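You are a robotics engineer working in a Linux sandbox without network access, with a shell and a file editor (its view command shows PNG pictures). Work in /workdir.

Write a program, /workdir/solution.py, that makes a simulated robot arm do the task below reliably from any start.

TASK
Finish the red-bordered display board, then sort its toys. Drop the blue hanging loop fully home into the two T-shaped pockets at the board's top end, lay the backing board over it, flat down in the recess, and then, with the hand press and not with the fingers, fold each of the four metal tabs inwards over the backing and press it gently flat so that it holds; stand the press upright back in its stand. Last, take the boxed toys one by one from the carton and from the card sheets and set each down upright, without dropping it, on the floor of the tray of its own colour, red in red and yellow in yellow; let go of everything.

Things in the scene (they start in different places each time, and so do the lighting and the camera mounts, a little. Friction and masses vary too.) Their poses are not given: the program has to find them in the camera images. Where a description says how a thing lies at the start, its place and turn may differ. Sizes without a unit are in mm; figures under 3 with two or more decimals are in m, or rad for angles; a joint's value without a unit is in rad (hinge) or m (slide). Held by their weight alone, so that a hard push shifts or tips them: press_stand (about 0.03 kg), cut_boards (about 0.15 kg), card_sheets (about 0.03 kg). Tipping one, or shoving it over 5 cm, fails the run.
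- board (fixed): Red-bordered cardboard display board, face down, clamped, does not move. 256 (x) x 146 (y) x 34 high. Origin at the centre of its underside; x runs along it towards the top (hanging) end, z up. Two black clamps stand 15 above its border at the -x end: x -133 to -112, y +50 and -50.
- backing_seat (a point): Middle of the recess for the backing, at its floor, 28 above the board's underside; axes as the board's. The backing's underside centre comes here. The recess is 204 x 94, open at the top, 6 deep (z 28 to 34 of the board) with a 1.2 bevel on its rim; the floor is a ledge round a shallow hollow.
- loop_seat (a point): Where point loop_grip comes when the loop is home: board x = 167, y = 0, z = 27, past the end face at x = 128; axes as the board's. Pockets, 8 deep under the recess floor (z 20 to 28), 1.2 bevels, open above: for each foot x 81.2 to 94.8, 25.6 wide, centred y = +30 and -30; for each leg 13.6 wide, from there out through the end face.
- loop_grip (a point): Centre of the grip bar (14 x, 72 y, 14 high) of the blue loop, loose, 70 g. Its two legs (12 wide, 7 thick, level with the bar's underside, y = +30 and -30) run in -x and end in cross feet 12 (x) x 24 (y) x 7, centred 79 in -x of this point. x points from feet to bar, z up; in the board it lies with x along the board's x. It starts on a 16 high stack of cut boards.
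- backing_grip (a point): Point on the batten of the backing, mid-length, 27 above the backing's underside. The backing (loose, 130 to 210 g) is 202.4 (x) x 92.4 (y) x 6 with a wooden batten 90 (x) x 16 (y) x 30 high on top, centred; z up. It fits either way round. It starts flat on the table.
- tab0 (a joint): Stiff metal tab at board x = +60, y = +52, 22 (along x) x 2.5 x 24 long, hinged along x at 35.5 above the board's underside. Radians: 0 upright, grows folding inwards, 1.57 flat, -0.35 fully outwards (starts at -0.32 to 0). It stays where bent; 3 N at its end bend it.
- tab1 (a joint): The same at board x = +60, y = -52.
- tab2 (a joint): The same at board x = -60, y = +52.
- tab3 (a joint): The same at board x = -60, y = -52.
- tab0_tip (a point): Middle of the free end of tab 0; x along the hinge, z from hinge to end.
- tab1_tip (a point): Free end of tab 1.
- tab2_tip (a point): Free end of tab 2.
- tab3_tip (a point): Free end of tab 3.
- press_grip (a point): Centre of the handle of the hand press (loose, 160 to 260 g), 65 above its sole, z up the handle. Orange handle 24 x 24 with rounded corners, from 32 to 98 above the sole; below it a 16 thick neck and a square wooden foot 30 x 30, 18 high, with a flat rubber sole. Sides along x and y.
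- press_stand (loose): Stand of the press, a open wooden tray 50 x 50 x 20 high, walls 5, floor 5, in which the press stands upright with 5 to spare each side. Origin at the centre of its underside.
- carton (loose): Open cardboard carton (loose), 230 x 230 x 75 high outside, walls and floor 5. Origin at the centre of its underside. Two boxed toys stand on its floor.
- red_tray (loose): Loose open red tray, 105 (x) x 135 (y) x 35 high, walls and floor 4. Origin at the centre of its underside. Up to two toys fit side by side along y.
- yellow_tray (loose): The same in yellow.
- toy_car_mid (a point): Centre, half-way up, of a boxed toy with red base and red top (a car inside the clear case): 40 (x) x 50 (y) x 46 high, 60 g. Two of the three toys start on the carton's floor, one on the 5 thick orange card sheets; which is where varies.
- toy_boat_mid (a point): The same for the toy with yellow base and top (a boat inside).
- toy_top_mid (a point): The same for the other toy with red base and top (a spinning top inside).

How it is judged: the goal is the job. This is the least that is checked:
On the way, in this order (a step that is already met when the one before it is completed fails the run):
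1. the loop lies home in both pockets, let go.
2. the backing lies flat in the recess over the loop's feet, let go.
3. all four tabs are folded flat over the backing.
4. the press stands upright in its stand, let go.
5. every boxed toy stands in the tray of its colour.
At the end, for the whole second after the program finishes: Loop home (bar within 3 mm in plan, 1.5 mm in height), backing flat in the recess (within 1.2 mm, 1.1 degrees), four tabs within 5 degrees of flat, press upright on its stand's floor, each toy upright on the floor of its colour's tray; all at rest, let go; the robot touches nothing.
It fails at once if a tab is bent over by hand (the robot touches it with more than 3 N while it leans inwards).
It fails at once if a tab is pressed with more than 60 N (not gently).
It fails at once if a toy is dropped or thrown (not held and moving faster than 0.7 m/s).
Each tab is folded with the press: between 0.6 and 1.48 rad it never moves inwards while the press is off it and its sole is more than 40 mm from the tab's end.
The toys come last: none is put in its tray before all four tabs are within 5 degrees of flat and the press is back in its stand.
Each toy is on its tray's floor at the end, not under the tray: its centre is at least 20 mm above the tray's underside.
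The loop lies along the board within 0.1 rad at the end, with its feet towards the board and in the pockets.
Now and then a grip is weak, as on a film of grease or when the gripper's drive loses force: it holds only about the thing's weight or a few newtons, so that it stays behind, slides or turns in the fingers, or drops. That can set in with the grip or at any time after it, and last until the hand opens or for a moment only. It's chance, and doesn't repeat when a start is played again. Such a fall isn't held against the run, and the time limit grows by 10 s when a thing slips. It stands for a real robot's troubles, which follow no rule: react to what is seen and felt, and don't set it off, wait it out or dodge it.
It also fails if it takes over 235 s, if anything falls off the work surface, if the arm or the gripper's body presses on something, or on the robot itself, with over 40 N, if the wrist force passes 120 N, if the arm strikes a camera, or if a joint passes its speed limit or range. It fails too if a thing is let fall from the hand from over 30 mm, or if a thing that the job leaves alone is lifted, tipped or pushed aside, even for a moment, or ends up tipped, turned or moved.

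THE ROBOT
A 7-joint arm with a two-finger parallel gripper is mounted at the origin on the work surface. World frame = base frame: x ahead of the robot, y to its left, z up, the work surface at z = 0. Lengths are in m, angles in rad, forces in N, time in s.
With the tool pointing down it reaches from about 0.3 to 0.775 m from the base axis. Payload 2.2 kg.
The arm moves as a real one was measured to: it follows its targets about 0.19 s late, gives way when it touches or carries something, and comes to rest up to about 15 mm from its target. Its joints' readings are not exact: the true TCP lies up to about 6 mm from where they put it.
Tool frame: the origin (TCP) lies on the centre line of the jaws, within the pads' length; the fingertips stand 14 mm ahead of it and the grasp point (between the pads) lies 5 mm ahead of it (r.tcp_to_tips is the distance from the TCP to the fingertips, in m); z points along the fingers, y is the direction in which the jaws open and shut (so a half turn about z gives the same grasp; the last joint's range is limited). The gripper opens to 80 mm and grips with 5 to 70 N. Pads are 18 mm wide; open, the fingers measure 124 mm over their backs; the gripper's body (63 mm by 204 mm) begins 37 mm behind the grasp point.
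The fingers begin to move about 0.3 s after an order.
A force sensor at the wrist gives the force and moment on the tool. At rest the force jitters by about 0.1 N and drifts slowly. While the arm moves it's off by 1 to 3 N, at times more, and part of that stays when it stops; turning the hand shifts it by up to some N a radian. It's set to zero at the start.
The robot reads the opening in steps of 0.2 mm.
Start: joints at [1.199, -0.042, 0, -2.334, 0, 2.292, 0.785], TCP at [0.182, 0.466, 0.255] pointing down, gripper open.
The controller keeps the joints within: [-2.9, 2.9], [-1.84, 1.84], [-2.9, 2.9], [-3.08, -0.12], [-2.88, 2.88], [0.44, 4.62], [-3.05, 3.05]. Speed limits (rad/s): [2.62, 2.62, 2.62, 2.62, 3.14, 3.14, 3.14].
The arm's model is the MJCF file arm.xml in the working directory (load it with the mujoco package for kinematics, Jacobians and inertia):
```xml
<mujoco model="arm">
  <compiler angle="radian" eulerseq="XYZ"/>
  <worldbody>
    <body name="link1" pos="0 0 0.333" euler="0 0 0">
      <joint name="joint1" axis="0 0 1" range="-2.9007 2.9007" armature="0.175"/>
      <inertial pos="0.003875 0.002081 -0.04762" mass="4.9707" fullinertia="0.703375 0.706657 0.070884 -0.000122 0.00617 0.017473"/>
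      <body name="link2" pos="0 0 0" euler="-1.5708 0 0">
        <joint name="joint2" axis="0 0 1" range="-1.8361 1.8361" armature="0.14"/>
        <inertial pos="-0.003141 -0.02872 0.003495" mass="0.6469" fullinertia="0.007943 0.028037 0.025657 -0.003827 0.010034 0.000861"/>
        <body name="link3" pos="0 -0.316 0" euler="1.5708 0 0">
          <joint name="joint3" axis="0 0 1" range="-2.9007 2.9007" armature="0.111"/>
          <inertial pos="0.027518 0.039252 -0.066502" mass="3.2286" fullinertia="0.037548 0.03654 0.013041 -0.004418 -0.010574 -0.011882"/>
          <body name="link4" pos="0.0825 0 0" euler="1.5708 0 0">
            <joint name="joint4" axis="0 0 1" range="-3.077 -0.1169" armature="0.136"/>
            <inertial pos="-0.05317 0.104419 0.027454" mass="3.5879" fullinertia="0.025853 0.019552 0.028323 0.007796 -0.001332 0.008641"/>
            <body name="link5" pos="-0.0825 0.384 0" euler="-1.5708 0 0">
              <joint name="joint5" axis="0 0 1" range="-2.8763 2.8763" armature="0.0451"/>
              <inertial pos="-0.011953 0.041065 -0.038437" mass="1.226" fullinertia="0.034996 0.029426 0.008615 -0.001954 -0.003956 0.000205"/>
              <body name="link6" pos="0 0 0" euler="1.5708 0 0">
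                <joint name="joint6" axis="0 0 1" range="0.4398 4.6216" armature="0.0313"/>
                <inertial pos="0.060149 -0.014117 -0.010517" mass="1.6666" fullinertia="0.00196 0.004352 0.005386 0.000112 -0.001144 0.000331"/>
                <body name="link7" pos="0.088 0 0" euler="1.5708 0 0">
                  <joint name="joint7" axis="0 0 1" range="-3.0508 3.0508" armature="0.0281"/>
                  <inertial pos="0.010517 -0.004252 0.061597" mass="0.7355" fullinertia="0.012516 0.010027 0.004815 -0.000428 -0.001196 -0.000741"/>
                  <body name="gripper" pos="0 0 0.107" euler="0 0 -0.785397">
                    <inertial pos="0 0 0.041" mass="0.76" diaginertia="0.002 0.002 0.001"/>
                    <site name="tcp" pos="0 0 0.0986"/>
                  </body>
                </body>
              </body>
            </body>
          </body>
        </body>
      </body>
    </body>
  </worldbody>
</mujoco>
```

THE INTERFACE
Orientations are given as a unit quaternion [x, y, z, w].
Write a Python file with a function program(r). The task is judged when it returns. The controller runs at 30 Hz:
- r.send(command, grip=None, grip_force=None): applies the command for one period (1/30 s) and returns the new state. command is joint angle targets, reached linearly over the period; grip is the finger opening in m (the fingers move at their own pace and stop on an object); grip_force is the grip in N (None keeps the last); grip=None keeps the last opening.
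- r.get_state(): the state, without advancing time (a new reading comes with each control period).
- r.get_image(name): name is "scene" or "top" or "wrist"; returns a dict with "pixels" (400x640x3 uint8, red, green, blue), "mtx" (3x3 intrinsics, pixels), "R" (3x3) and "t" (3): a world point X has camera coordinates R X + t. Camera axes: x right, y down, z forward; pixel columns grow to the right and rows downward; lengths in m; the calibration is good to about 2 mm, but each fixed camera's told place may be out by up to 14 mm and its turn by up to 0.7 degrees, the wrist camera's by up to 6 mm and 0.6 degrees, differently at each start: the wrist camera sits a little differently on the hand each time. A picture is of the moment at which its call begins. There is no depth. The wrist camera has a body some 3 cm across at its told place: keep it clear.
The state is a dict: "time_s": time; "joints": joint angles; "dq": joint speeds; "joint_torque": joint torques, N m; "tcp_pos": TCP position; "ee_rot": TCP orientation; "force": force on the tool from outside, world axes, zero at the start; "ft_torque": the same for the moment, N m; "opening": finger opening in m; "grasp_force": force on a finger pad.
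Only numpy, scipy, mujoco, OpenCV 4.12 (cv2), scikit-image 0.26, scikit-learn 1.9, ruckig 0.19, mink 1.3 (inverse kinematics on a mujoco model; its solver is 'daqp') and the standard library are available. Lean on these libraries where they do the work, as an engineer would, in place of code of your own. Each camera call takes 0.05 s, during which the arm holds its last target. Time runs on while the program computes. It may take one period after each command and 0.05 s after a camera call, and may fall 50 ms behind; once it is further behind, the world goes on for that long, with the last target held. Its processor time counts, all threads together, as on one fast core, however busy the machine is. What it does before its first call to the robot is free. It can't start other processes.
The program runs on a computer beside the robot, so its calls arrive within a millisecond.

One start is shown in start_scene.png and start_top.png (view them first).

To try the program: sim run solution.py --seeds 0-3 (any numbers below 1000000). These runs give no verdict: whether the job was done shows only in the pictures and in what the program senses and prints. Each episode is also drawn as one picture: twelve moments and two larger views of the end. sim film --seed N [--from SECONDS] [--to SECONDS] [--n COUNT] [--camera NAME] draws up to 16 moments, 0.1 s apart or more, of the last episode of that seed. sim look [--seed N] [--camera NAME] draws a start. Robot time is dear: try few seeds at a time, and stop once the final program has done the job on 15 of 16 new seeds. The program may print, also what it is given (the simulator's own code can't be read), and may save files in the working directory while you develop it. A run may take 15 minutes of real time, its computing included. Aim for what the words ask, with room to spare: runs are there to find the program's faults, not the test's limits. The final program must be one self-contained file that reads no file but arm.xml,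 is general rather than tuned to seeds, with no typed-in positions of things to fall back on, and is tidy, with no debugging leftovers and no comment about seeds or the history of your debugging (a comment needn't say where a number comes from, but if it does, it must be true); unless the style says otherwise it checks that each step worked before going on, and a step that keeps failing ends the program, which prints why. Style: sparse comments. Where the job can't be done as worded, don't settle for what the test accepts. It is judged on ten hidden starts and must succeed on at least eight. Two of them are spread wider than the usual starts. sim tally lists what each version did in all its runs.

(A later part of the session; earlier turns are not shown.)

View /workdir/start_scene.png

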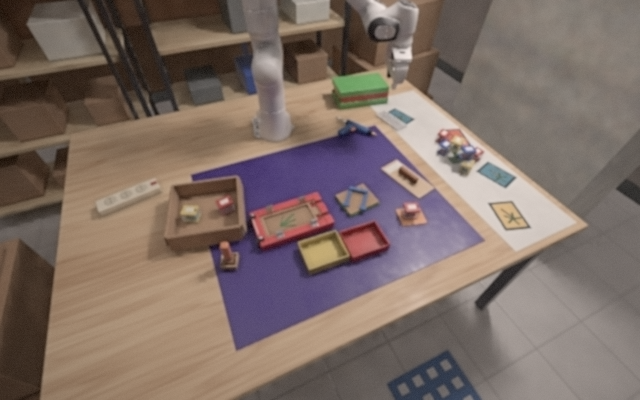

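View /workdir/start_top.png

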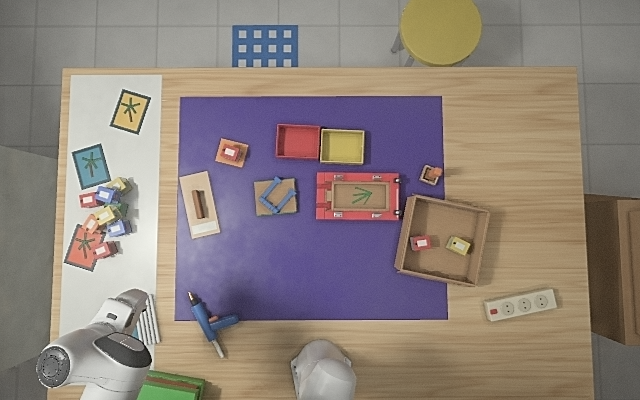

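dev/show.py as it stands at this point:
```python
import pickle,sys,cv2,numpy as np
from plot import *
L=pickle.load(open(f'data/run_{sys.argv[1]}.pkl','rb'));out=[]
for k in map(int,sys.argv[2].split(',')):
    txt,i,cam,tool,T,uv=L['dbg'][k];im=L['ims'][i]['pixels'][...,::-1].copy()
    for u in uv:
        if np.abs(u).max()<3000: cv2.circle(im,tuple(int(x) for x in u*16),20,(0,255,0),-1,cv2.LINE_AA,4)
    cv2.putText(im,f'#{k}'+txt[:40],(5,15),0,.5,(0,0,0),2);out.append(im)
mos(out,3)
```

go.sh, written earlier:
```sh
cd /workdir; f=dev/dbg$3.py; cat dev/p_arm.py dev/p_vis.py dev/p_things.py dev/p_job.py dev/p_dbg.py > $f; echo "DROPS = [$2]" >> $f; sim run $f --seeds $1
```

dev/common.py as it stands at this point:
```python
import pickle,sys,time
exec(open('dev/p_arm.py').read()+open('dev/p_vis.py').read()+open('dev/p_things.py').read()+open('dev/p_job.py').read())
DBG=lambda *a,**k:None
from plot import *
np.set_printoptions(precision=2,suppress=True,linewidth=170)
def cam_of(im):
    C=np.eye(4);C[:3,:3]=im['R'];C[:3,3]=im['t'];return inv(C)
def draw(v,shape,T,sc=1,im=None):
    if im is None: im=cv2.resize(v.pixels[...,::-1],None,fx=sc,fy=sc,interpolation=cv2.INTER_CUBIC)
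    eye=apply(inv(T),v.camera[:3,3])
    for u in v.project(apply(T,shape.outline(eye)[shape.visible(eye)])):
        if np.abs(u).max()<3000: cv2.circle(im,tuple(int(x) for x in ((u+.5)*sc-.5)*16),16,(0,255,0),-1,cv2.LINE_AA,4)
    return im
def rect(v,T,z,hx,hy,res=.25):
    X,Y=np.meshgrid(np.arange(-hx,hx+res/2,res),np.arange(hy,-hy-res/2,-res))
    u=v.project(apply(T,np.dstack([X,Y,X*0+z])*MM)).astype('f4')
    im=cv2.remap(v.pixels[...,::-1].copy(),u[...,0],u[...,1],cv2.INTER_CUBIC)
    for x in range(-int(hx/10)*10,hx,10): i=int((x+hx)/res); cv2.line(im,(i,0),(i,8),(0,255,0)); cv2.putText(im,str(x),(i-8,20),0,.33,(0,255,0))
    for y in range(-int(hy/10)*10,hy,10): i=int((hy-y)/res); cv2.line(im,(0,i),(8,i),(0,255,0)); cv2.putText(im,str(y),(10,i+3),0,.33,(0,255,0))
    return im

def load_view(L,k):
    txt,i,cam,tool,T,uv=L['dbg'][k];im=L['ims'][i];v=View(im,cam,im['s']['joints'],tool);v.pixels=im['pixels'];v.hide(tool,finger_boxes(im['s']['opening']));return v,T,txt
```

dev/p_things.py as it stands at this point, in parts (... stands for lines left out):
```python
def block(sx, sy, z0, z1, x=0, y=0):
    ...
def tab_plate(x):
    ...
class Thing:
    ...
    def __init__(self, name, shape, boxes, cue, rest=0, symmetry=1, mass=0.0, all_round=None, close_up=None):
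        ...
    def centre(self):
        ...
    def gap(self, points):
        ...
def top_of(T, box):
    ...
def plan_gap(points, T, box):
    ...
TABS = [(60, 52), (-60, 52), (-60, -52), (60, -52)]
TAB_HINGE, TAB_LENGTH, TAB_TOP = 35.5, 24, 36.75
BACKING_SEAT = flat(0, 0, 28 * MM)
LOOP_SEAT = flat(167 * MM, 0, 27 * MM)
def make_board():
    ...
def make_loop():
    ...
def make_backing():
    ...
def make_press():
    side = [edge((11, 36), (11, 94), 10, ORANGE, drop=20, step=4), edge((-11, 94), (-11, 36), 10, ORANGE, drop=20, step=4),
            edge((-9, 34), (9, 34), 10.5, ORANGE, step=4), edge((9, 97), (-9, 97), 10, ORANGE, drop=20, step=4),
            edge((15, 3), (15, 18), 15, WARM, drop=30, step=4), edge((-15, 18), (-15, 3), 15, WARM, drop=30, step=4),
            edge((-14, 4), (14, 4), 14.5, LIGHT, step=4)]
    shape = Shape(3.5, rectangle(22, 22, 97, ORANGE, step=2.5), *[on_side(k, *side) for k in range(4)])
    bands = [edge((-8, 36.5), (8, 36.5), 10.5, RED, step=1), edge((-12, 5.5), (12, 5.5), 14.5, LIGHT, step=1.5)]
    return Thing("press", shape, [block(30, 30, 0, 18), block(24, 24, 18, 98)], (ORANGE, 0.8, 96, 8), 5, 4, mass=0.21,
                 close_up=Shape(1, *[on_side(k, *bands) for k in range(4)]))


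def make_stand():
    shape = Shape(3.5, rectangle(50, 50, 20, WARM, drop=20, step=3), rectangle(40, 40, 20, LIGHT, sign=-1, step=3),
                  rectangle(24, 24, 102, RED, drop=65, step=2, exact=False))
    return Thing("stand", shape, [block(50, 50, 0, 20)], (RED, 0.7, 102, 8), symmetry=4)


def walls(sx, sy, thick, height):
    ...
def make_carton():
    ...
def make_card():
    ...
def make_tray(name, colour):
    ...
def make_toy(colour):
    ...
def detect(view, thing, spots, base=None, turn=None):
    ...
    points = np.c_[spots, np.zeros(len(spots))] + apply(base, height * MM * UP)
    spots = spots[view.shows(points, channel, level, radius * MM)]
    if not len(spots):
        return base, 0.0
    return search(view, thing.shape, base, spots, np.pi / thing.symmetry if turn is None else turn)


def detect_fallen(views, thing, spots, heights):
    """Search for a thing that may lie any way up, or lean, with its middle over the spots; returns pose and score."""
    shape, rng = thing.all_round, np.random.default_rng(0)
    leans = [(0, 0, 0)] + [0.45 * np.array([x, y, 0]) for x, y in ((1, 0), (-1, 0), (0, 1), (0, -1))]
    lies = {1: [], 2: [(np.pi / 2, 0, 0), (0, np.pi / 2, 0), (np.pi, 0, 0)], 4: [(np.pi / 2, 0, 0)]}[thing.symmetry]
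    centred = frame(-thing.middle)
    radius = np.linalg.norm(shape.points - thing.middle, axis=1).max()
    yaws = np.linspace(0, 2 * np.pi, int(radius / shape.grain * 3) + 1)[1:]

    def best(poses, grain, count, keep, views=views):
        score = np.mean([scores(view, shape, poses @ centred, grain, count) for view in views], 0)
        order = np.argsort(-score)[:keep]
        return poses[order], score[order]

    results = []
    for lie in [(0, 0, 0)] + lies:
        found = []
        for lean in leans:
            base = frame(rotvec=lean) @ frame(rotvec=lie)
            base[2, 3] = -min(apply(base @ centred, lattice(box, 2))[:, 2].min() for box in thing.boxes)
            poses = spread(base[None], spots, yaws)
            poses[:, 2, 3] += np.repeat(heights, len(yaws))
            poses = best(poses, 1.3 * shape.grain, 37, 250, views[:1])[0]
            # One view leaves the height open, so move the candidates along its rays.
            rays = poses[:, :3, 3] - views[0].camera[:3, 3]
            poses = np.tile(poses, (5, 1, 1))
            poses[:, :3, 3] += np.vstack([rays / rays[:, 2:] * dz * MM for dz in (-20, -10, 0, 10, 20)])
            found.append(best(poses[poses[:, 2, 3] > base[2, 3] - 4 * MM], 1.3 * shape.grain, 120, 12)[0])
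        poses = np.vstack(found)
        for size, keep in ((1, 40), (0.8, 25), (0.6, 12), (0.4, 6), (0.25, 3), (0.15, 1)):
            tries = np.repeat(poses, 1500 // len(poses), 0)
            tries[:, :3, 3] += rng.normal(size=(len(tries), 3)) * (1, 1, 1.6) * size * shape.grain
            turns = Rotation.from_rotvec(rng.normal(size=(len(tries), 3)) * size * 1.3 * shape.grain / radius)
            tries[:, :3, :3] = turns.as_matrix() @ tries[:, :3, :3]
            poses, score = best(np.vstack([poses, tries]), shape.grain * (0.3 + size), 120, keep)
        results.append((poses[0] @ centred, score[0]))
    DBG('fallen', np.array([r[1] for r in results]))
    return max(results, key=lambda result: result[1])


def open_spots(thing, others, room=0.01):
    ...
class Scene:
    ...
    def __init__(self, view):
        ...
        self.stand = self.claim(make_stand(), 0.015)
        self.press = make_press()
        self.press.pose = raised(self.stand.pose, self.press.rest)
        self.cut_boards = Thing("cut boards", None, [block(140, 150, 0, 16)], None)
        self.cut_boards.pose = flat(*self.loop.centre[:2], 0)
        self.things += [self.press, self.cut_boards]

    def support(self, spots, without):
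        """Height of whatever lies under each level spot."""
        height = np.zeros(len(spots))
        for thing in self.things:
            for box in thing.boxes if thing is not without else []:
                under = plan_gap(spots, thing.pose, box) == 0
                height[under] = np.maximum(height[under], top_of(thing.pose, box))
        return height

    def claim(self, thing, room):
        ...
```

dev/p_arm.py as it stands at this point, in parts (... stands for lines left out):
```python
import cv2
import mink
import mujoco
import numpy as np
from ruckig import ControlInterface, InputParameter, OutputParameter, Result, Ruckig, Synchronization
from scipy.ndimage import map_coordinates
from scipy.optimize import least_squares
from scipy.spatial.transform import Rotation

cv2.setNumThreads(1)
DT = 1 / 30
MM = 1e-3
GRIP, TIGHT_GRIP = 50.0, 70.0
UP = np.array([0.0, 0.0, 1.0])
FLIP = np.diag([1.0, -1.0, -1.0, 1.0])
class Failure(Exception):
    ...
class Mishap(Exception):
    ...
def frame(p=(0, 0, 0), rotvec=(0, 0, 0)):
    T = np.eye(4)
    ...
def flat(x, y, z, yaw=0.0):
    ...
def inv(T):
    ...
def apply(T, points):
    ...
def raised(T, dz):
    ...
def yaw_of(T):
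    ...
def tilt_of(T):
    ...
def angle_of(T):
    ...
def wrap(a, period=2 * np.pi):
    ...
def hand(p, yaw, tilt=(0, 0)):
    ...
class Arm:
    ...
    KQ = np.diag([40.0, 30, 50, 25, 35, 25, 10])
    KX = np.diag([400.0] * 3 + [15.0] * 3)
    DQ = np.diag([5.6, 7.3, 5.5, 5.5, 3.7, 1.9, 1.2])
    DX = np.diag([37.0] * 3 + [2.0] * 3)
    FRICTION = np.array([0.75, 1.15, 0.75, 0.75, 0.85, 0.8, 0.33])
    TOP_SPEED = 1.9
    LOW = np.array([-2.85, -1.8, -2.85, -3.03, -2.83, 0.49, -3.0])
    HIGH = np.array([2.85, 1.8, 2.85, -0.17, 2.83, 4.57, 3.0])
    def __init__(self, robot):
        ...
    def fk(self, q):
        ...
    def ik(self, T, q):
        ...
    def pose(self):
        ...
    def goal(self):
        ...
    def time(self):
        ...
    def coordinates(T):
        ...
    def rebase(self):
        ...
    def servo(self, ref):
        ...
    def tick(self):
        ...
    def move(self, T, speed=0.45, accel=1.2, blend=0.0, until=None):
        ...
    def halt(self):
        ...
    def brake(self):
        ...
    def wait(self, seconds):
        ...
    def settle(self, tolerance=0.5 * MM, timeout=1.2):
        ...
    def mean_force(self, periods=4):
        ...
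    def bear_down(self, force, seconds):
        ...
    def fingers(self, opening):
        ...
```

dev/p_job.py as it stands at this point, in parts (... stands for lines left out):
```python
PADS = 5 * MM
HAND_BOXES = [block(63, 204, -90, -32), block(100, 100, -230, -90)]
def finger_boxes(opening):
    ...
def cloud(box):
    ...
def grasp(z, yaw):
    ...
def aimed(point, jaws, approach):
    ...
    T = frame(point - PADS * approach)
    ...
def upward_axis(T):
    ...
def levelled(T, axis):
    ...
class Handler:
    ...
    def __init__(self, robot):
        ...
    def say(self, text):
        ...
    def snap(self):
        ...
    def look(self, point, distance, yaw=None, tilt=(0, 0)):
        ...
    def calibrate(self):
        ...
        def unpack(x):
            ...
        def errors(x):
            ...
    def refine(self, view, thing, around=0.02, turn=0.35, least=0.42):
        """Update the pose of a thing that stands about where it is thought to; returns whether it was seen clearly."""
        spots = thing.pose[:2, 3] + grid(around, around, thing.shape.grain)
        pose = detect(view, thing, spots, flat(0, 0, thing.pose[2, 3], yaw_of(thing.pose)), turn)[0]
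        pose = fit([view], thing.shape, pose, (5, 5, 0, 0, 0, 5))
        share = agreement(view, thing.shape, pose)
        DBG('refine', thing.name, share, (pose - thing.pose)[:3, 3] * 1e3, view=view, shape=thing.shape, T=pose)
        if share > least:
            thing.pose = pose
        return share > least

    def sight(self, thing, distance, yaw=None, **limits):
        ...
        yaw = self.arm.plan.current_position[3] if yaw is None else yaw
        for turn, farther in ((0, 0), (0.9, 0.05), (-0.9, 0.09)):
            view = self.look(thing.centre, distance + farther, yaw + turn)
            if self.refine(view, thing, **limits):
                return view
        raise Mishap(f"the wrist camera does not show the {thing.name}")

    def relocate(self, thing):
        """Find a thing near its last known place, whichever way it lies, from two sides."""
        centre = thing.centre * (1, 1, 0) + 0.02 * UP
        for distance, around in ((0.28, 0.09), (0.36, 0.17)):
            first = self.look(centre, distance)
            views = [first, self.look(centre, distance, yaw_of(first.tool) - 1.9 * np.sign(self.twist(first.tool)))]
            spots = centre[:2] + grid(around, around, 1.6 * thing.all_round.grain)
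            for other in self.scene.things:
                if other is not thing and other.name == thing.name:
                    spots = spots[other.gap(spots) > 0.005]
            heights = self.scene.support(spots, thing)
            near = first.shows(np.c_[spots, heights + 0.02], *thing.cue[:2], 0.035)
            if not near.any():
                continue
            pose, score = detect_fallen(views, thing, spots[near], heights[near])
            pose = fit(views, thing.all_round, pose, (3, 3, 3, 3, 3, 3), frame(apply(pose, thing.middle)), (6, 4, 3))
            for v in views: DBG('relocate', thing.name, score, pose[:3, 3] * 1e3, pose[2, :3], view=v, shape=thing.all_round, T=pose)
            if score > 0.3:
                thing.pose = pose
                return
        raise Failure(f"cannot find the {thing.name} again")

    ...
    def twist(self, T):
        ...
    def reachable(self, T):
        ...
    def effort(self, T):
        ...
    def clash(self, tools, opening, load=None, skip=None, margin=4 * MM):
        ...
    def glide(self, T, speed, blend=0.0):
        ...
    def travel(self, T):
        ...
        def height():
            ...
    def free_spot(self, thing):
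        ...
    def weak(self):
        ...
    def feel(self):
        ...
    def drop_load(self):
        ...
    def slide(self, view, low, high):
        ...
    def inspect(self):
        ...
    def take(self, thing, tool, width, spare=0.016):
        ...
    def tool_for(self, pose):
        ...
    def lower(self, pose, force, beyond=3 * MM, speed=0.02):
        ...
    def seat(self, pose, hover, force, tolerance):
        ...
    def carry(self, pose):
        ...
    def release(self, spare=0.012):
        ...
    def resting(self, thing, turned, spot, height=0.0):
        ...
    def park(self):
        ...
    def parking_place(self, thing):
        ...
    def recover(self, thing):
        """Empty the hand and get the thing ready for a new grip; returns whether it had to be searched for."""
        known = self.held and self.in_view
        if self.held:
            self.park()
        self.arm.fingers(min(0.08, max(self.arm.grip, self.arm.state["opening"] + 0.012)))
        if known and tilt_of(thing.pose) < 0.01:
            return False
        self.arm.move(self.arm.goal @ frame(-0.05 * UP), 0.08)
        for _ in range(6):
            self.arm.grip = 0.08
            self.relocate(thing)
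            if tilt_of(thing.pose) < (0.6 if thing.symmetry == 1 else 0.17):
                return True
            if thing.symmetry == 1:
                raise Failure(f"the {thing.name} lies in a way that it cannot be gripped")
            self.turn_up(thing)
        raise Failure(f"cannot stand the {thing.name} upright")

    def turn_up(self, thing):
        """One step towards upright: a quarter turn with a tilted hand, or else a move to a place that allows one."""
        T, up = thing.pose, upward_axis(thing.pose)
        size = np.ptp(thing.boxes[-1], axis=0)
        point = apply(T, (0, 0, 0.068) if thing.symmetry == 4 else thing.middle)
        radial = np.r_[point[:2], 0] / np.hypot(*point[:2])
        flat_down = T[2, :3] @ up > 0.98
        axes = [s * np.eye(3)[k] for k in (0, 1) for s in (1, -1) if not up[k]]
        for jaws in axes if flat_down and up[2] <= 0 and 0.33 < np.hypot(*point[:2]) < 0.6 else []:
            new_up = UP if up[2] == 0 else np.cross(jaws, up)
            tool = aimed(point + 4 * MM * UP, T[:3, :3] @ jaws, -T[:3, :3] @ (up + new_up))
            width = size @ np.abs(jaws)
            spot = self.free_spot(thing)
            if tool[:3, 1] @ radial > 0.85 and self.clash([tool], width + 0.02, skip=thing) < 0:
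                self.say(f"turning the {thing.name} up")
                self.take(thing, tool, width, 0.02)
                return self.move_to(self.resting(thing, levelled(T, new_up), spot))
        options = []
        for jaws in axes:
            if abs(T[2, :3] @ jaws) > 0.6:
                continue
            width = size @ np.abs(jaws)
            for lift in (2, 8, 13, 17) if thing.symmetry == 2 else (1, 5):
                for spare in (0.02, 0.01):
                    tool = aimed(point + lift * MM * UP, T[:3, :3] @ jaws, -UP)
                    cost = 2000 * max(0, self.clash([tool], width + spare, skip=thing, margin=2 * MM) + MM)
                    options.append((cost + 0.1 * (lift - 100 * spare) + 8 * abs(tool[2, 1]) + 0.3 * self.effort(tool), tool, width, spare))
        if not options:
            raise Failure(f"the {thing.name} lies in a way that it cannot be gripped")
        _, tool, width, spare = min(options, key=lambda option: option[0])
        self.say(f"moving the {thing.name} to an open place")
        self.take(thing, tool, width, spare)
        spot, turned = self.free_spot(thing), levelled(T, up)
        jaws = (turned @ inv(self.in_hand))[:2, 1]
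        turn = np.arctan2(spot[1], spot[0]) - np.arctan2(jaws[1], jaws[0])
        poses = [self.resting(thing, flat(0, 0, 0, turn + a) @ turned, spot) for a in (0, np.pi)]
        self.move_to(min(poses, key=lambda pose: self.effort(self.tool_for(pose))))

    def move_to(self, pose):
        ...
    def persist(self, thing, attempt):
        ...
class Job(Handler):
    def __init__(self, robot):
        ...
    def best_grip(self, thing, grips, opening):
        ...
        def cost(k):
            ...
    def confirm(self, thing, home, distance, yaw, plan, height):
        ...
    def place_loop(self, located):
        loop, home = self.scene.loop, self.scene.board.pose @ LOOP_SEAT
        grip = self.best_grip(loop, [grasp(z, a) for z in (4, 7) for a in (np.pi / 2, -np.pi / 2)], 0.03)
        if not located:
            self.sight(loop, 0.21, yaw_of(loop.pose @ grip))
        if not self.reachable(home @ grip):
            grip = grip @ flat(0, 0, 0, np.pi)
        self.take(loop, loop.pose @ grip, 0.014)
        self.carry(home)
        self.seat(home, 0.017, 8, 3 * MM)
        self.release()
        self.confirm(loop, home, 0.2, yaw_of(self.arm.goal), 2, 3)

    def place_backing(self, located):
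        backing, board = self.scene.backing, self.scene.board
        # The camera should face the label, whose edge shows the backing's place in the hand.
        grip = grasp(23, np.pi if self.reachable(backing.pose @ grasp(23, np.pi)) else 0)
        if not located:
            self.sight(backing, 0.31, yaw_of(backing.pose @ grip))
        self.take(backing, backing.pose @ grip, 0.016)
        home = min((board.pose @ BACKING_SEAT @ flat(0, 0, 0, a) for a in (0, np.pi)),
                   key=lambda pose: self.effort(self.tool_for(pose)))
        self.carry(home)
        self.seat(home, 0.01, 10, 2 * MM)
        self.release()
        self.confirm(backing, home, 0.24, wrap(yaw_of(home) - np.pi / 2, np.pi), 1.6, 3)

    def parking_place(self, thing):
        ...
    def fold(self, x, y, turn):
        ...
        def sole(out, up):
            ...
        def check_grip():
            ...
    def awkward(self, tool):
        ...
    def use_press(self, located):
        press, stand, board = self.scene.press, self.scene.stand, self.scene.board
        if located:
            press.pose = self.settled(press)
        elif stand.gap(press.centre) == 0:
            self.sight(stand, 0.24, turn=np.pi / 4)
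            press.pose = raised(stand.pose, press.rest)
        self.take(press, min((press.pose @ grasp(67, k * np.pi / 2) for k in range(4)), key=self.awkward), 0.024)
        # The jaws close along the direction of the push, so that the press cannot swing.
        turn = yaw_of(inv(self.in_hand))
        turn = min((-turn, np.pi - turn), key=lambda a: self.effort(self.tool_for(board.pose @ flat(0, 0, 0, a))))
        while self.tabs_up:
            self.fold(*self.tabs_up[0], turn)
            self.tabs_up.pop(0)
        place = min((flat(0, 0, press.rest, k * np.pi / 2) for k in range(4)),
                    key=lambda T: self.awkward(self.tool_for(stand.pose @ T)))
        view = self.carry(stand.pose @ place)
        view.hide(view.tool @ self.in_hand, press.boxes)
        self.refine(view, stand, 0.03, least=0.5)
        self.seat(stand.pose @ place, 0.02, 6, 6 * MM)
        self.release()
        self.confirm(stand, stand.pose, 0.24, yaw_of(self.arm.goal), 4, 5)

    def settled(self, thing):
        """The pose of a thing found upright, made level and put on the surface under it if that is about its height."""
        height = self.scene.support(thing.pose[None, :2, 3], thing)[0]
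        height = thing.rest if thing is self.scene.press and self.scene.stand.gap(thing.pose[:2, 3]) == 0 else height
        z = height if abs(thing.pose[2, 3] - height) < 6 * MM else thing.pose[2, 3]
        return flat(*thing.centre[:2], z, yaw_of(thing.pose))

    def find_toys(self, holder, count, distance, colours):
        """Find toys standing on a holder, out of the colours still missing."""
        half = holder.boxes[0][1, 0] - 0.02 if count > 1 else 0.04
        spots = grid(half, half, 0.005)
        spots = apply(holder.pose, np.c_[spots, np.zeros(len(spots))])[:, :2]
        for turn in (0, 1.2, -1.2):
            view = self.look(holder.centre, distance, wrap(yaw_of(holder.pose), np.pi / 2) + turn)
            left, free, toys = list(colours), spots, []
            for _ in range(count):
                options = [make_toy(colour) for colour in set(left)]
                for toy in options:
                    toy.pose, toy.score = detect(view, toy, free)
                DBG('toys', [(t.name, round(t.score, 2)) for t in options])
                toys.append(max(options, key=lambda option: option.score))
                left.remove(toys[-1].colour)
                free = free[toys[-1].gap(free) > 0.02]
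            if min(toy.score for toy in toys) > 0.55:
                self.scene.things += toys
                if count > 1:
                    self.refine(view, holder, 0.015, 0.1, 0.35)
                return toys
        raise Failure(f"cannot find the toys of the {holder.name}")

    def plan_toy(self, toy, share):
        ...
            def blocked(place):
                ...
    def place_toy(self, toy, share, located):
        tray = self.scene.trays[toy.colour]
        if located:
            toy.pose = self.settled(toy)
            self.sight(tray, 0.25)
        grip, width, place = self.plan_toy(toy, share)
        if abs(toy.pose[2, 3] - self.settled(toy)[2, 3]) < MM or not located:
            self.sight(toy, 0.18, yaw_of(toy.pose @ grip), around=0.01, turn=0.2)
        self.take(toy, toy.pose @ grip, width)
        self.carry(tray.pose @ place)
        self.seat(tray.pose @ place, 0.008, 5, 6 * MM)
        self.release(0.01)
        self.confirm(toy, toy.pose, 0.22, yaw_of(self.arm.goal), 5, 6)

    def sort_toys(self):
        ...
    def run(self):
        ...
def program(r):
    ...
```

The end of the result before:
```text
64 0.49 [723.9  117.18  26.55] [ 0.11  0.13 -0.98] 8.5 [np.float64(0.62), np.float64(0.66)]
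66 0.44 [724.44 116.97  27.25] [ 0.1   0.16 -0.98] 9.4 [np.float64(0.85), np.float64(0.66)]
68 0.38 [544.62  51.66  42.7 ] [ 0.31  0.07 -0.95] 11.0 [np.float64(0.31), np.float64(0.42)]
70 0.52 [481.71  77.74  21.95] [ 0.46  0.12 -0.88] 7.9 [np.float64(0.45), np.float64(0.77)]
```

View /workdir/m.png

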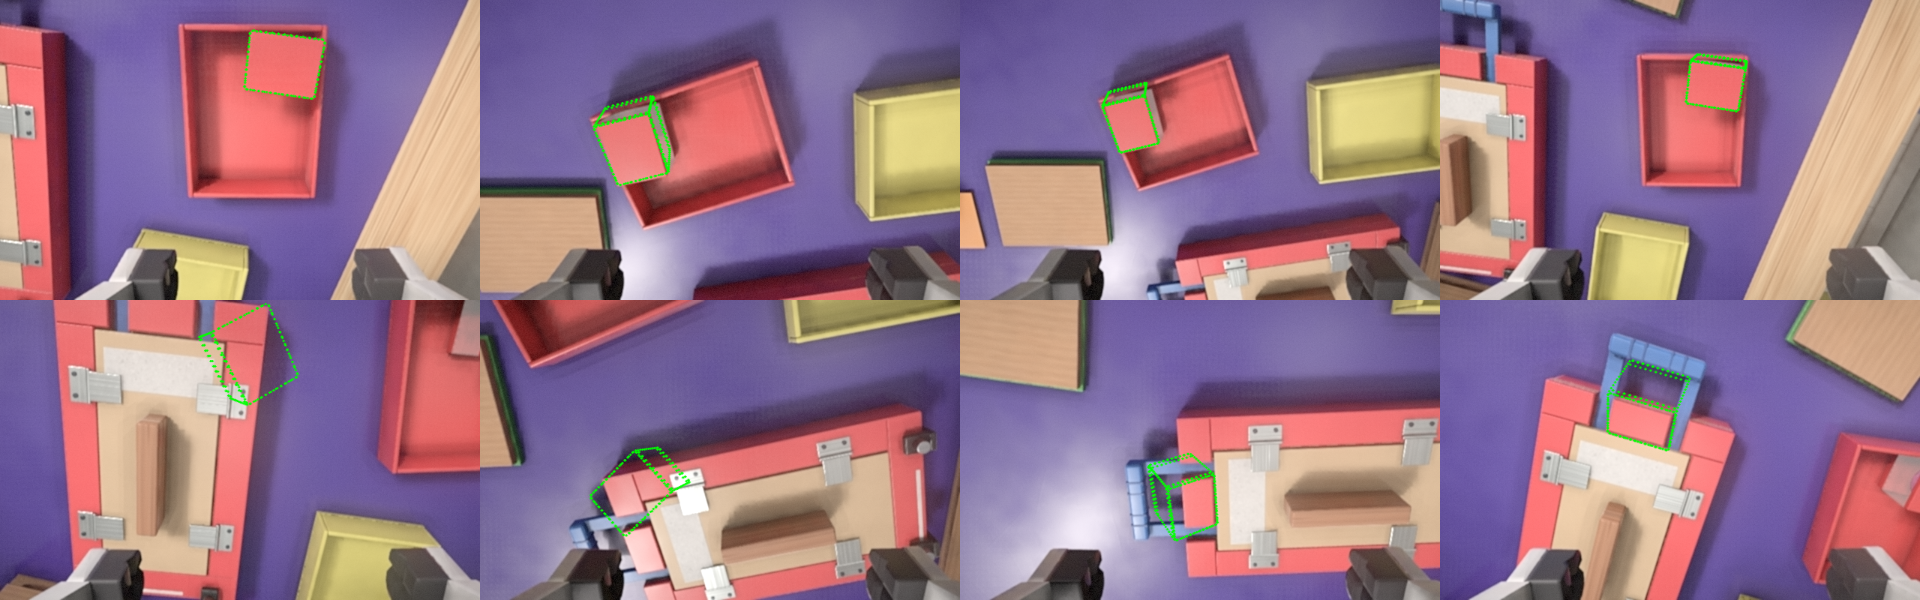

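```bash
cd /workdir; python - <<'E'
def sub(s,a,b,n=1):
    assert s.count(a)>=1,a
    return s.replace(a,b)
s=open('dev/p_things.py').read()
s=sub(s,'''def detect_fallen(views, thing, spots, heights):
    """Search for a thing that may lie any way up, or lean, with its middle over the spots; returns pose and score."""
''','''def detect_fallen(views, thing, spots, support):
    """Search for a thing that may lie any way up, or lean, with its middle over the spots; returns pose and score.

    `support` gives the height of what lies under level points."""
''')
s=sub(s,'''        order = np.argsort(-score)[:keep]
        return''','''        if len(views) > 1:
            inside = np.einsum("nij,kj->nki", poses[:, :3, :3], core) + poses[:, None, :3, 3]
            score -= np.mean(inside[..., 2] < support(inside[..., :2]), 1)
        order = np.argsort(-score)[:keep]
        return''')
s=sub(s,"    centred = frame(-thing.middle)\n","    centred, heights = frame(-thing.middle), support(spots)\n    core = np.vstack([lattice(box.mean(0) + 0.6 * (box - box.mean(0)), 2) for box in thing.boxes]) - thing.middle\n")
s=sub(s,"height = np.zeros(len(spots))","height = np.zeros(spots.shape[:-1])")
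s=sub(s,'''    def support(self, spots, without):
        """Height of whatever lies under each level spot."""
        height = np.zeros(spots.shape[:-1])
''','''    def relief(self, without):
        """A function that gives the height of the other things around one, under level points."""
        axes = [c + np.arange(-0.26, 0.26, 0.004) for c in without.centre[:2]]
        spots = np.stack(np.meshgrid(*axes, indexing="ij"), -1)
        height = np.zeros(spots.shape[:2])
''')
s=sub(s,"        return height\n","        return RegularGridInterpolator(axes, height, \"nearest\", bounds_error=False, fill_value=0)\n")
s=sub(s,"((1, 40), (0.8, 25)","((1, 30), (0.8, 20)");s=sub(s,"1500 // len","1000 // len")
open('dev/p_things.py','w').write(s)
s=open('dev/p_arm.py').read()
s=sub(s,"from scipy.ndimage","from scipy.interpolate import RegularGridInterpolator\nfrom scipy.ndimage")
open('dev/p_arm.py','w').write(s)
s=open('dev/p_job.py').read()
s=sub(s,'''    def relocate(self, thing):
        """Find a thing near its last known place, whichever way it lies, from two sides."""
        centre = thing.centre * (1, 1, 0) + 0.02 * UP
        for distance, around in ((0.28, 0.09), (0.36, 0.17)):
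''','''    def relocate(self, thing, reach):
        """Find a thing within about `reach` of its last known place, whichever way it lies, from two sides."""
        centre, support = thing.centre * (1, 1, 0) + 0.02 * UP, self.scene.relief(thing)
        for distance, around in ((0.28, reach), (0.36, 0.18)):
''')
s=sub(s,"            heights = self.scene.support(spots, thing)\n            near = first.shows(np.c_[spots, heights + 0.02]","            near = first.shows(np.c_[spots, support(spots) + 0.02]")
s=sub(s,"spots[near], heights[near])","spots[near], support)")
s=sub(s,"if score > 0.3:","if score > 0.35:")
s=sub(s,"self.scene.support(thing.pose[None, :2, 3], thing)[0]","self.scene.relief(thing)(thing.centre[:2])[0]")
s=sub(s,"        for _ in range(6):\n            self.arm.grip = 0.08\n            self.relocate(thing)","        for step in range(6):\n            self.arm.grip = 0.08\n            self.relocate(thing, 0.03 if step else 0.1)")
s=sub(s,"(2, 8, 13, 17)","(2, 8, 13, 16, 19)")
open('dev/p_job.py','w').write(s)
E
cat > dev/scn.py <<'E'


def _run(self):
    self.calibrate()
    sc = self.scene
    def lay(thing, z, width, yaw):
        self.take(thing, thing.pose @ grasp(z, min((0, np.pi) if width < .03 else (np.pi/2, -np.pi/2), key=lambda a: self.effort(thing.pose @ grasp(z, a)))), width)
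        spot = self.free_spot(thing); az = np.arctan2(spot[1], spot[0]); print('spot', spot)
        self.move_to(flat(*spot, 0, az + (np.pi / 2 if width < .03 else 0)))
        T = thing.pose; jaws = np.array([0, -1., 0]) if width < .03 else np.array([1., 0, 0]); new = np.cross(jaws, UP)
        self.take(thing, aimed(apply(T, (0, 0, .068 if width < .03 else .025)), T[:3, :3] @ jaws, -T[:3, :3] @ (UP + new)), width, .02)
        self.move_to(self.resting(thing, flat(0, 0, 0, yaw) @ levelled(T, new), spot))
        self.say('laid')
        self.recover(thing)
        self.say('up ' + str(thing.pose[2]))
    self.sight(sc.stand, .24, turn=np.pi / 4); sc.press.pose = raised(sc.stand.pose, .005)
    lay(sc.press, 67, .024, .9)
    self.tabs_up = []
    self.use_press(True)
    toy = self.find_toys(sc.carton, 2, .34, [RED, RED, YELLOW])[0]
    self.sight(toy, .18)
    lay(toy, 38, .04, .2)
Job.run = _run
E
cat > dev/scn.sh <<'E'
cd /workdir; (cat dev/p_arm.py dev/p_vis.py dev/p_things.py dev/p_job.py dev/p_dbg.py dev/scn.py; echo "DROPS = []") > dev/dbgs.py; sim run dev/dbgs.py --seeds $1
E
bash dev/scn.sh 4
```

```text
seed 4: ran (165.82 s, 8.85 s of it while the program computed)
  peaks (forces smoothed over 0.04 s; joint_speed as a share of its limit): {'wrist_N': 10.59, 'joint_speed': 0.62}
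  printed:
    /workdir/dev/dbgs.py:977: RuntimeWarning: invalid value encountered in scalar divide
      DBG('inspect', thing.name, (shift - self.baseline) * 1e3, best / self.clarity, unmoved / best, self.arm.state["grasp_force"], 'SLID' if self.slid else '', view=view, shape=thing.close_up, T=view.tool @ self.in_hand)
    spot [0.34 0.09]
     34.5 s: laid
     39.9 s: moving the press to an open place
     52.8 s: moving the press to an open place
     64.6 s: moving the press to an open place
     76.4 s: moving the press to an open place
     88.4 s: turning the press up
    104.2 s: up [-0.   -0.01  1.   -0.  ]
    spot [0.34 0.09]
    139.6 s: laid
    144.6 s: turning the red toy up
    163.6 s: up [ 0.01  0.01  1.   -0.  ]
    data/run_1d15
seed 4 drawn, picture: /workdir/pics/film_12_4.png
1 run
```

```bash
cd /workdir; grep -v -E "refine|cal " data/run_1d15.txt | cut -c1-120| awk '$1>30' | awk '$1<60 || $1>84'; python dev/show.py 1d15 $(grep relocate data/run_1d15.txt | sed 's/.*#//' | sed -n '1,4p;11,15p' | paste -sd,)
```

View /workdir/m.png

```text
  30.8 inspect press -6.875 0.000 nan 49.758  #8
  33.1 lower [-0.38 -0.96 -1.22] 2.773
  34.5 >> laid
  39.9 fallen [0.27 0.6 ]
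  39.9 relocate press 0.600 [386.45  68.01   7.31] [0.12 0.99 0.04] #9
  39.9 relocate press 0.600 [386.45  68.01   7.31] [0.12 0.99 0.04] #10
  39.9 >> moving the press to an open place
  43.7 closed press 24.250 48.615
  43.7 baseline 3.575 0.236 [0. 0. 0.] #11
  44.2 inspect press 1.187 1.194 0.831 48.462  #12
  44.7 inspect press 1.275 1.054 0.962 48.463  #13
  46.3 inspect press 1.960 1.066 0.804 48.461  #14
  48.1 lower [-1.34 -3.7  -0.41] 5.172
  52.8 fallen [0.27 0.54]
  52.8 relocate press 0.541 [353.27  44.4   14.17] [ 0.07  1.   -0.06] #15
  52.8 relocate press 0.541 [353.27  44.4   14.17] [ 0.07  1.   -0.06] #16
  52.8 >> moving the press to an open place
  56.5 closed press 23.750 49.371
  56.5 baseline -3.625 0.120 [0. 0. 0.] #17
  57.0 inspect press -6.875 0.000 nan 49.320  #18
  57.5 inspect press -6.875 0.000 nan 49.321  #19
  58.1 inspect press -6.875 0.000 nan 49.320  #20
  59.9 lower [-0.49 -1.7   0.39] 3.395
  88.4 fallen [0.24 0.56]
  88.4 relocate press 0.561 [358.38  88.93  10.17] [0.04 1.   0.03] #33
  88.4 relocate press 0.561 [358.38  88.93  10.17] [0.04 1.   0.03] #34
  88.4 >> turning the press up
  92.8 closed press 23.500 49.617
  92.8 baseline -3.625 0.120 [0. 0. 0.] #35
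  93.3 inspect press -6.875 0.000 nan 49.600  #36
  94.1 inspect press -6.875 0.000 nan 49.600  #37
  97.3 inspect press -6.875 0.000 nan 49.604  #38
  99.0 lower [-0.57  0.08 -0.1 ] 3.004
 104.2 fallen [0.54 0.24]
 104.2 relocate press 0.538 [343.35 128.87  -3.31] [-0.   -0.01  1.  ] #39
 104.2 relocate press 0.538 [343.35 128.87  -3.31] [-0.   -0.01  1.  ] #40
 104.2 >> up [-0.   -0.01  1.   -0.  ]
 107.2 closed press 23.500 49.651
 107.2 baseline 2.427 0.448 [0. 0. 0.] #41
 107.7 inspect press -0.288 0.988 0.984 49.665  #42
 108.5 inspect press -0.365 1.029 0.977 49.665  #43
 110.5 inspect press -0.555 0.981 0.916 49.664  #44
 111.6 inspect press -0.694 1.000 0.811 49.664  #46
 113.6 lower [ 0.77 -0.22  0.71] 2.232
 115.5 confirm stand 0.719 [ 0.79 -0.22  0.54] 0.747 #47
 116.5 toys [('red toy', np.float64(0.93)), ('yellow toy', 0.0)]
 116.5 toys [('red toy', np.float64(0.92)), ('yellow toy', 0.0)]
 121.2 closed red toy 39.750 49.958
 121.2 baseline 1.328 0.379 [0. 0. 0.] #50
 121.7 inspect red toy 0.030 1.011 0.972 49.958  #51
 122.5 inspect red toy 0.527 1.028 0.954 49.956  #52
 124.5 inspect red toy 0.472 1.061 0.966 49.958  #53
 126.9 lower [ 0.86 -0.08 -0.24] 0.156
 132.2 closed red toy 39.750 49.974
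 132.2 baseline 0.503 0.539 [0. 0. 0.] #54
 132.7 inspect red toy -0.018 1.000 0.976 49.972  #55
 133.2 inspect red toy -0.028 0.997 0.977 49.972  #56
 136.5 inspect red toy -0.034 1.011 0.976 49.973  #57
 138.2 lower [ 0.66  0.13 -0.15] 0.998
 139.6 >> laid
 144.6 fallen [0.33 0.63 0.41 0.41]
 144.6 relocate red toy 0.630 [350.88  69.46  24.41] [-0.01  1.   -0.01] #58
 144.6 relocate red toy 0.630 [350.88  69.46  24.41] [-0.01  1.   -0.01] #59
 144.6 >> turning the red toy up
 152.0 closed red toy 39.750 49.976
 152.0 baseline -0.269 0.605 [0. 0. 0.] #60
 152.5 inspect red toy 0.182 1.058 0.847 49.974  #61
 153.0 inspect red toy -0.038 1.070 0.853 49.974  #62
 156.3 inspect red toy 0.065 1.067 0.849 49.974  #63
 158.1 lower [-0.67  0.01 -0.25] 1.801
 163.6 fallen [0.75 0.4  0.4  0.63]
 163.6 relocate red toy 0.752 [341.2   89.01  -0.53] [0.01 0.01 1.  ] #64
 163.6 relocate red toy 0.752 [341.2   89.01  -0.53] [0.01 0.01 1.  ] #65
 163.6 >> up [ 0.01  0.01  1.   -0.  ]
```

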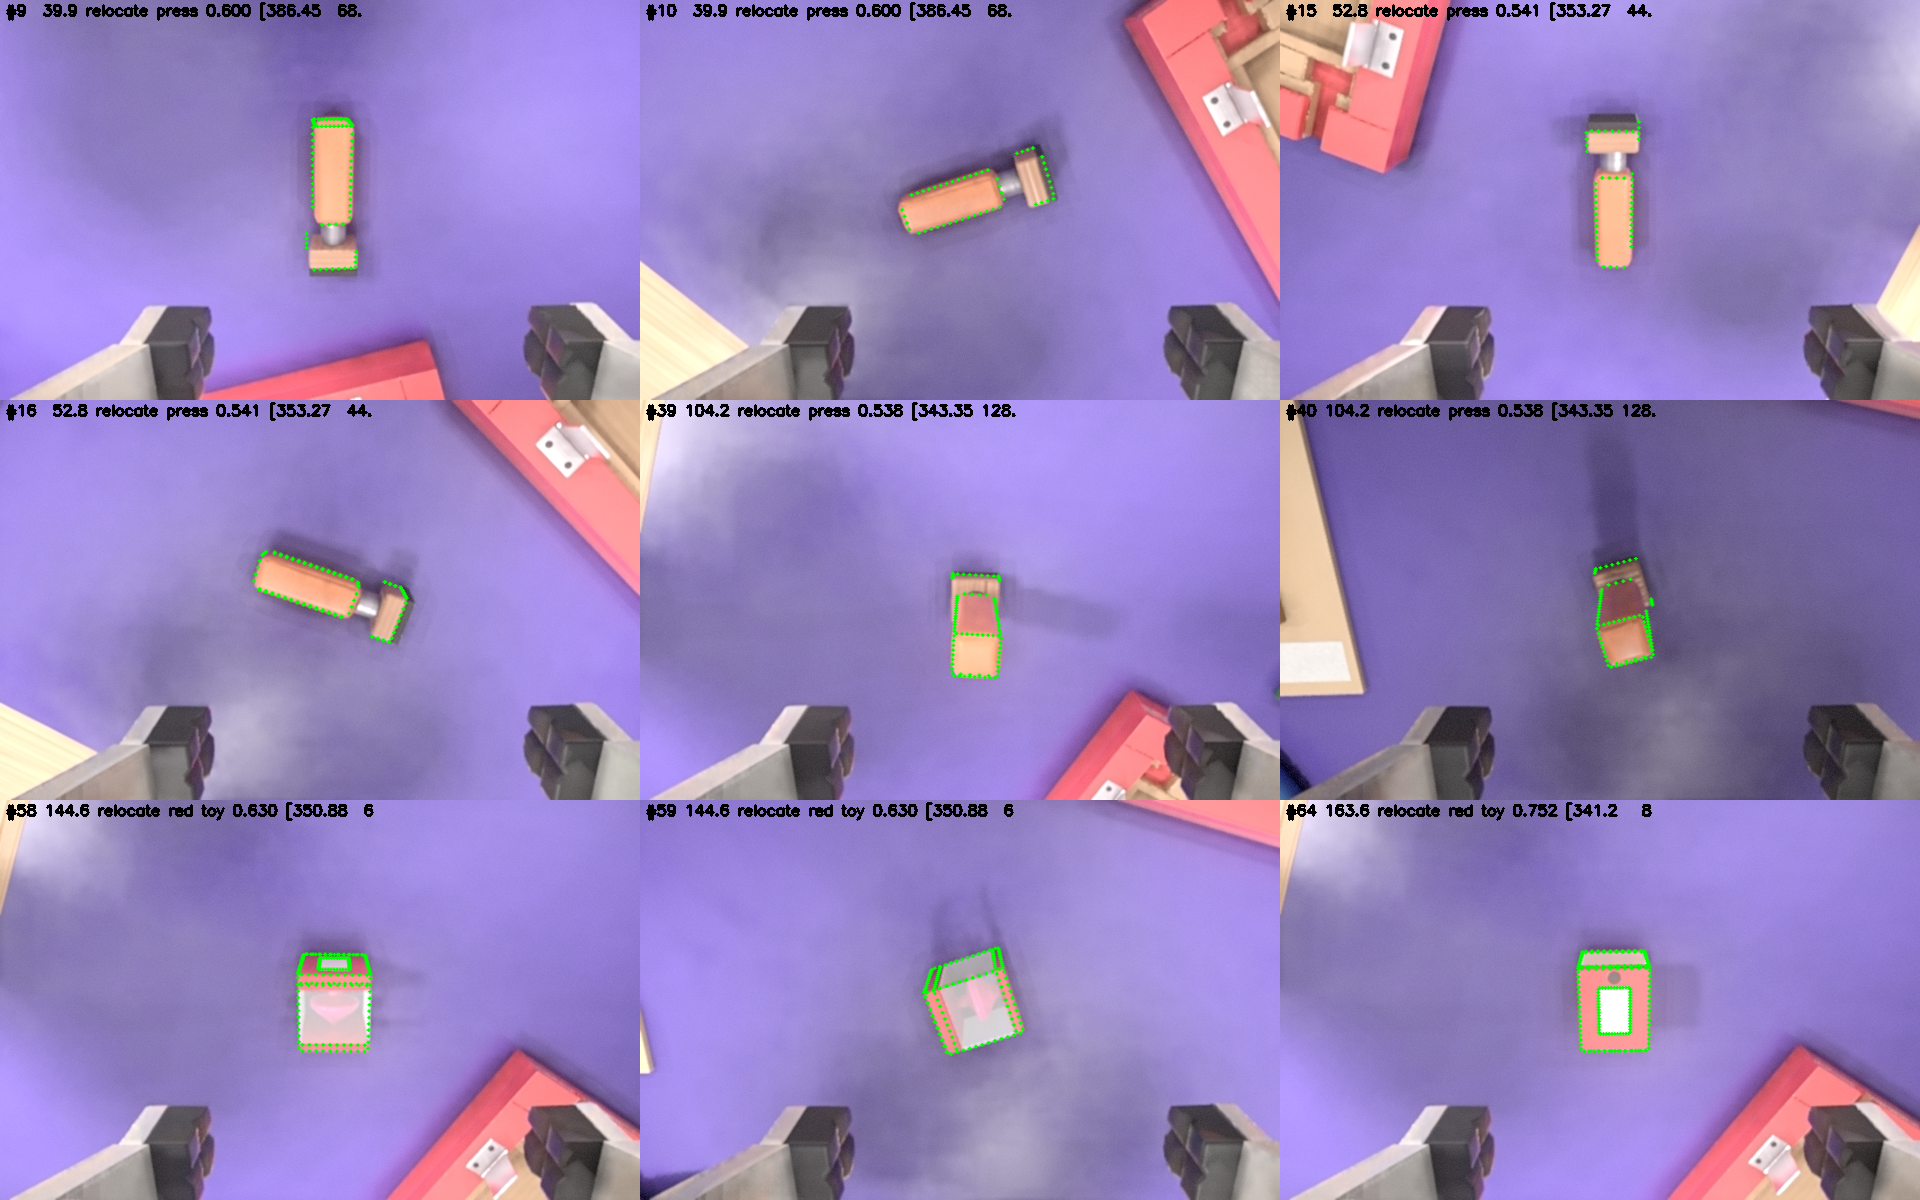

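```bash
cd /workdir; python - <<'E'
def sub(s,a,b,n=1):
    assert s.count(a)>=1,a
    return s.replace(a,b)
s=open('dev/p_things.py').read()
i=s.index('    side = [edge((11, 36)');j=s.index('    bands = ')
s=s[:i]+'''    side = [edge((12, 36), (12, 94), 10.5, ORANGE, drop=21, step=4), edge((-12, 94), (-12, 36), 10.5, ORANGE, drop=21, step=4),
            edge((-9, 32.5), (9, 32.5), 11, ORANGE, step=4), edge((9, 98), (-9, 98), 10.5, ORANGE, drop=21, step=4),
            edge((15, 4), (15, 18), 15, WARM, drop=30, step=4), edge((-15, 18), (-15, 4), 15, WARM, drop=30, step=4),
            edge((-14, 4), (14, 4), 15, LIGHT, step=4)]
    shape = Shape(3.5, rectangle(23.5, 23.5, 97, ORANGE, step=2.5), *[on_side(k, *side) for k in range(4)])
'''+s[j:]
open('dev/p_things.py','w').write(s)
s=open('dev/p_job.py').read()
s=sub(s,'''                thing.pose = pose
                return
        raise Failure(f"cannot find the {thing.name} again")''','''                middle = apply(pose, thing.middle)
                settled = self.resting(thing, levelled(pose, upward_axis(pose)), middle[:2], support(middle[:2])[0])
                leans = angle_of(inv(pose) @ settled) > (0.04 if thing.symmetry == 1 else 0.17)
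                thing.pose = pose if leans or abs(middle - apply(settled, thing.middle))[2] > 7 * MM else settled
                return
        raise Failure(f"cannot find the {thing.name} again")''')
i=s.index('    def settled(');j=s.index('    def find_toys')
s=s[:i]+s[j:]
s=sub(s,'''        if located:
            press.pose = self.settled(press)
        elif stand.gap''','''        if not located and stand.gap''')
s=sub(s,"            toy.pose = self.settled(toy)\n","")
s=sub(s,"        if abs(toy.pose[2, 3] - self.settled(toy)[2, 3]) < MM or not located:","        if not located:")
s=sub(s,"self.move_to(min(poses, key=lambda pose: self.effort(self.tool_for(pose))))","""# With its top pointing clockwise round the base, the thing is next taken with the camera on the high side.
        self.move_to(min(poses, key=lambda pose: self.effort(self.tool_for(pose)) + 5 * (np.cross(pose[:3, 3], pose[:3, 2])[2] > 0)))""")
s=sub(s,"point + 4 * MM * UP","point + 5 * MM * UP")
s=sub(s,"0.017, 8, 3 * MM","0.017, 6, 3 * MM")
s=sub(s,"unmoved / best,","unmoved / max(best, 1e-3),")
open('dev/p_job.py','w').write(s)
s=open('dev/p_things.py').read()
s=sub(s,'''Thing("stand", shape, [block(50, 50, 0, 20)]''','''Thing("stand", shape, [block(50, 50, 0, 5)] + walls(50, 50, 5, 20)''')
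open('dev/p_things.py','w').write(s)
E
rm data/run_*.txt; time bash dev/go.sh 5-12
```

```text
seed 5: ran (111.51 s, 2.19 s of it while the program computed)
  peaks (forces smoothed over 0.04 s; joint_speed as a share of its limit): {'wrist_N': 14.35, 'joint_speed': 0.54}
  printed:
     20.6 s: the loop is home
     35.2 s: the backing lies in the recess
     67.6 s: the tabs are flat and the press is back in its stand
     84.7 s: a red toy stands in its tray
     95.8 s: a yellow toy stands in its tray
    109.7 s: a red toy stands in its tray
    110.0 s: done
    data/run_4855
seed 6: ran (112.89 s, 1.91 s of it while the program computed)
  peaks (forces smoothed over 0.04 s; joint_speed as a share of its limit): {'wrist_N': 14.44, 'joint_speed': 0.61}
  printed:
     20.9 s: the loop is home
     35.6 s: the backing lies in the recess
     69.0 s: the tabs are flat and the press is back in its stand
     85.5 s: a red toy stands in its tray
     97.2 s: a red toy stands in its tray
    111.2 s: a yellow toy stands in its tray
    111.5 s: done
    data/run_f4a2
seed 7: ran (127.17 s, 3.66 s of it while the program computed)
  peaks (forces smoothed over 0.04 s; joint_speed as a share of its limit): {'wrist_N': 14.31, 'joint_speed': 0.56}
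  printed:
     15.4 s: the grip on the loop is weak
     28.7 s: the loop is home
     34.9 s: the grip on the backing is weak
     49.9 s: the backing lies in the recess
     83.5 s: the tabs are flat and the press is back in its stand
    100.2 s: a red toy stands in its tray
    112.0 s: a yellow toy stands in its tray
    125.4 s: a red toy stands in its tray
    125.7 s: done
    data/run_3660
seed 8: ran (112.31 s, 3.46 s of it while the program computed)
  peaks (forces smoothed over 0.04 s; joint_speed as a share of its limit): {'wrist_N': 14.61, 'joint_speed': 0.61}
  printed:
     22.0 s: the loop is home
     35.8 s: the backing lies in the recess
     69.1 s: the tabs are flat and the press is back in its stand
     85.6 s: a red toy stands in its tray
     97.0 s: a red toy stands in its tray
    110.5 s: a yellow toy stands in its tray
    110.9 s: done
    data/run_4648
seed 9: ran (128.22 s, 2.32 s of it while the program computed)
  peaks (forces smoothed over 0.04 s; joint_speed as a share of its limit): {'wrist_N': 14.4, 'joint_speed': 0.59}
  printed:
     21.1 s: the loop is home
     35.8 s: the backing lies in the recess
     41.3 s: the grip on the press is weak
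     49.3 s: the grip on the press is weak
     84.1 s: the tabs are flat and the press is back in its stand
    100.3 s: a red toy stands in its tray
    112.5 s: a yellow toy stands in its tray
    126.5 s: a red toy stands in its tray
    126.8 s: done
    data/run_c564
seed 10: ran (111.17 s, 2.22 s of it while the program computed)
  peaks (forces smoothed over 0.04 s; joint_speed as a share of its limit): {'wrist_N': 14.26, 'joint_speed': 0.61}
  printed:
     20.7 s: the loop is home
     35.3 s: the backing lies in the recess
     68.5 s: the tabs are flat and the press is back in its stand
     85.3 s: a red toy stands in its tray
     96.5 s: a yellow toy stands in its tray
    109.4 s: a red toy stands in its tray
    109.8 s: done
    data/run_7eb5
seed 11: ran (122.08 s, 2.82 s of it while the program computed)
  peaks (forces smoothed over 0.04 s; joint_speed as a share of its limit): {'wrist_N': 14.33, 'joint_speed': 0.6}
  printed:
     21.9 s: the loop is home
     37.3 s: the backing lies in the recess
     70.1 s: the tabs are flat and the press is back in its stand
     80.3 s: the grip on the red toy is weak
     94.0 s: a red toy stands in its tray
    106.1 s: a yellow toy stands in its tray
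    120.3 s: a red toy stands in its tray
    120.7 s: done
    data/run_5684
seed 12: ran (132.63 s, 2.58 s of it while the program computed)
  peaks (forces smoothed over 0.04 s; joint_speed as a share of its limit): {'wrist_N': 14.74, 'joint_speed': 0.51}
  printed:
     14.5 s: the grip on the loop is weak
     27.7 s: the loop is home
     42.7 s: the backing lies in the recess
     53.4 s: a tab did not go flat
     88.6 s: the tabs are flat and the press is back in its stand
    105.2 s: a red toy stands in its tray
    117.2 s: a yellow toy stands in its tray
    130.9 s: a red toy stands in its tray
    131.2 s: done
    data/run_a6c3
seed 5 drawn, picture: /workdir/pics/film_20_5.png
seed 6 drawn, picture: /workdir/pics/film_20_6.png
seed 7 drawn, picture: /workdir/pics/film_20_7.png
seed 8 drawn, picture: /workdir/pics/film_20_8.png
seed 9 drawn, picture: /workdir/pics/film_20_9.png
seed 10 drawn, picture: /workdir/pics/film_20_10.png
seed 11 drawn, picture: /workdir/pics/film_20_11.png
seed 12 drawn, picture: /workdir/pics/film_20_12.png
8 run

real	5m12.215s
user	0m0.038s
sys	0m0.019s
```

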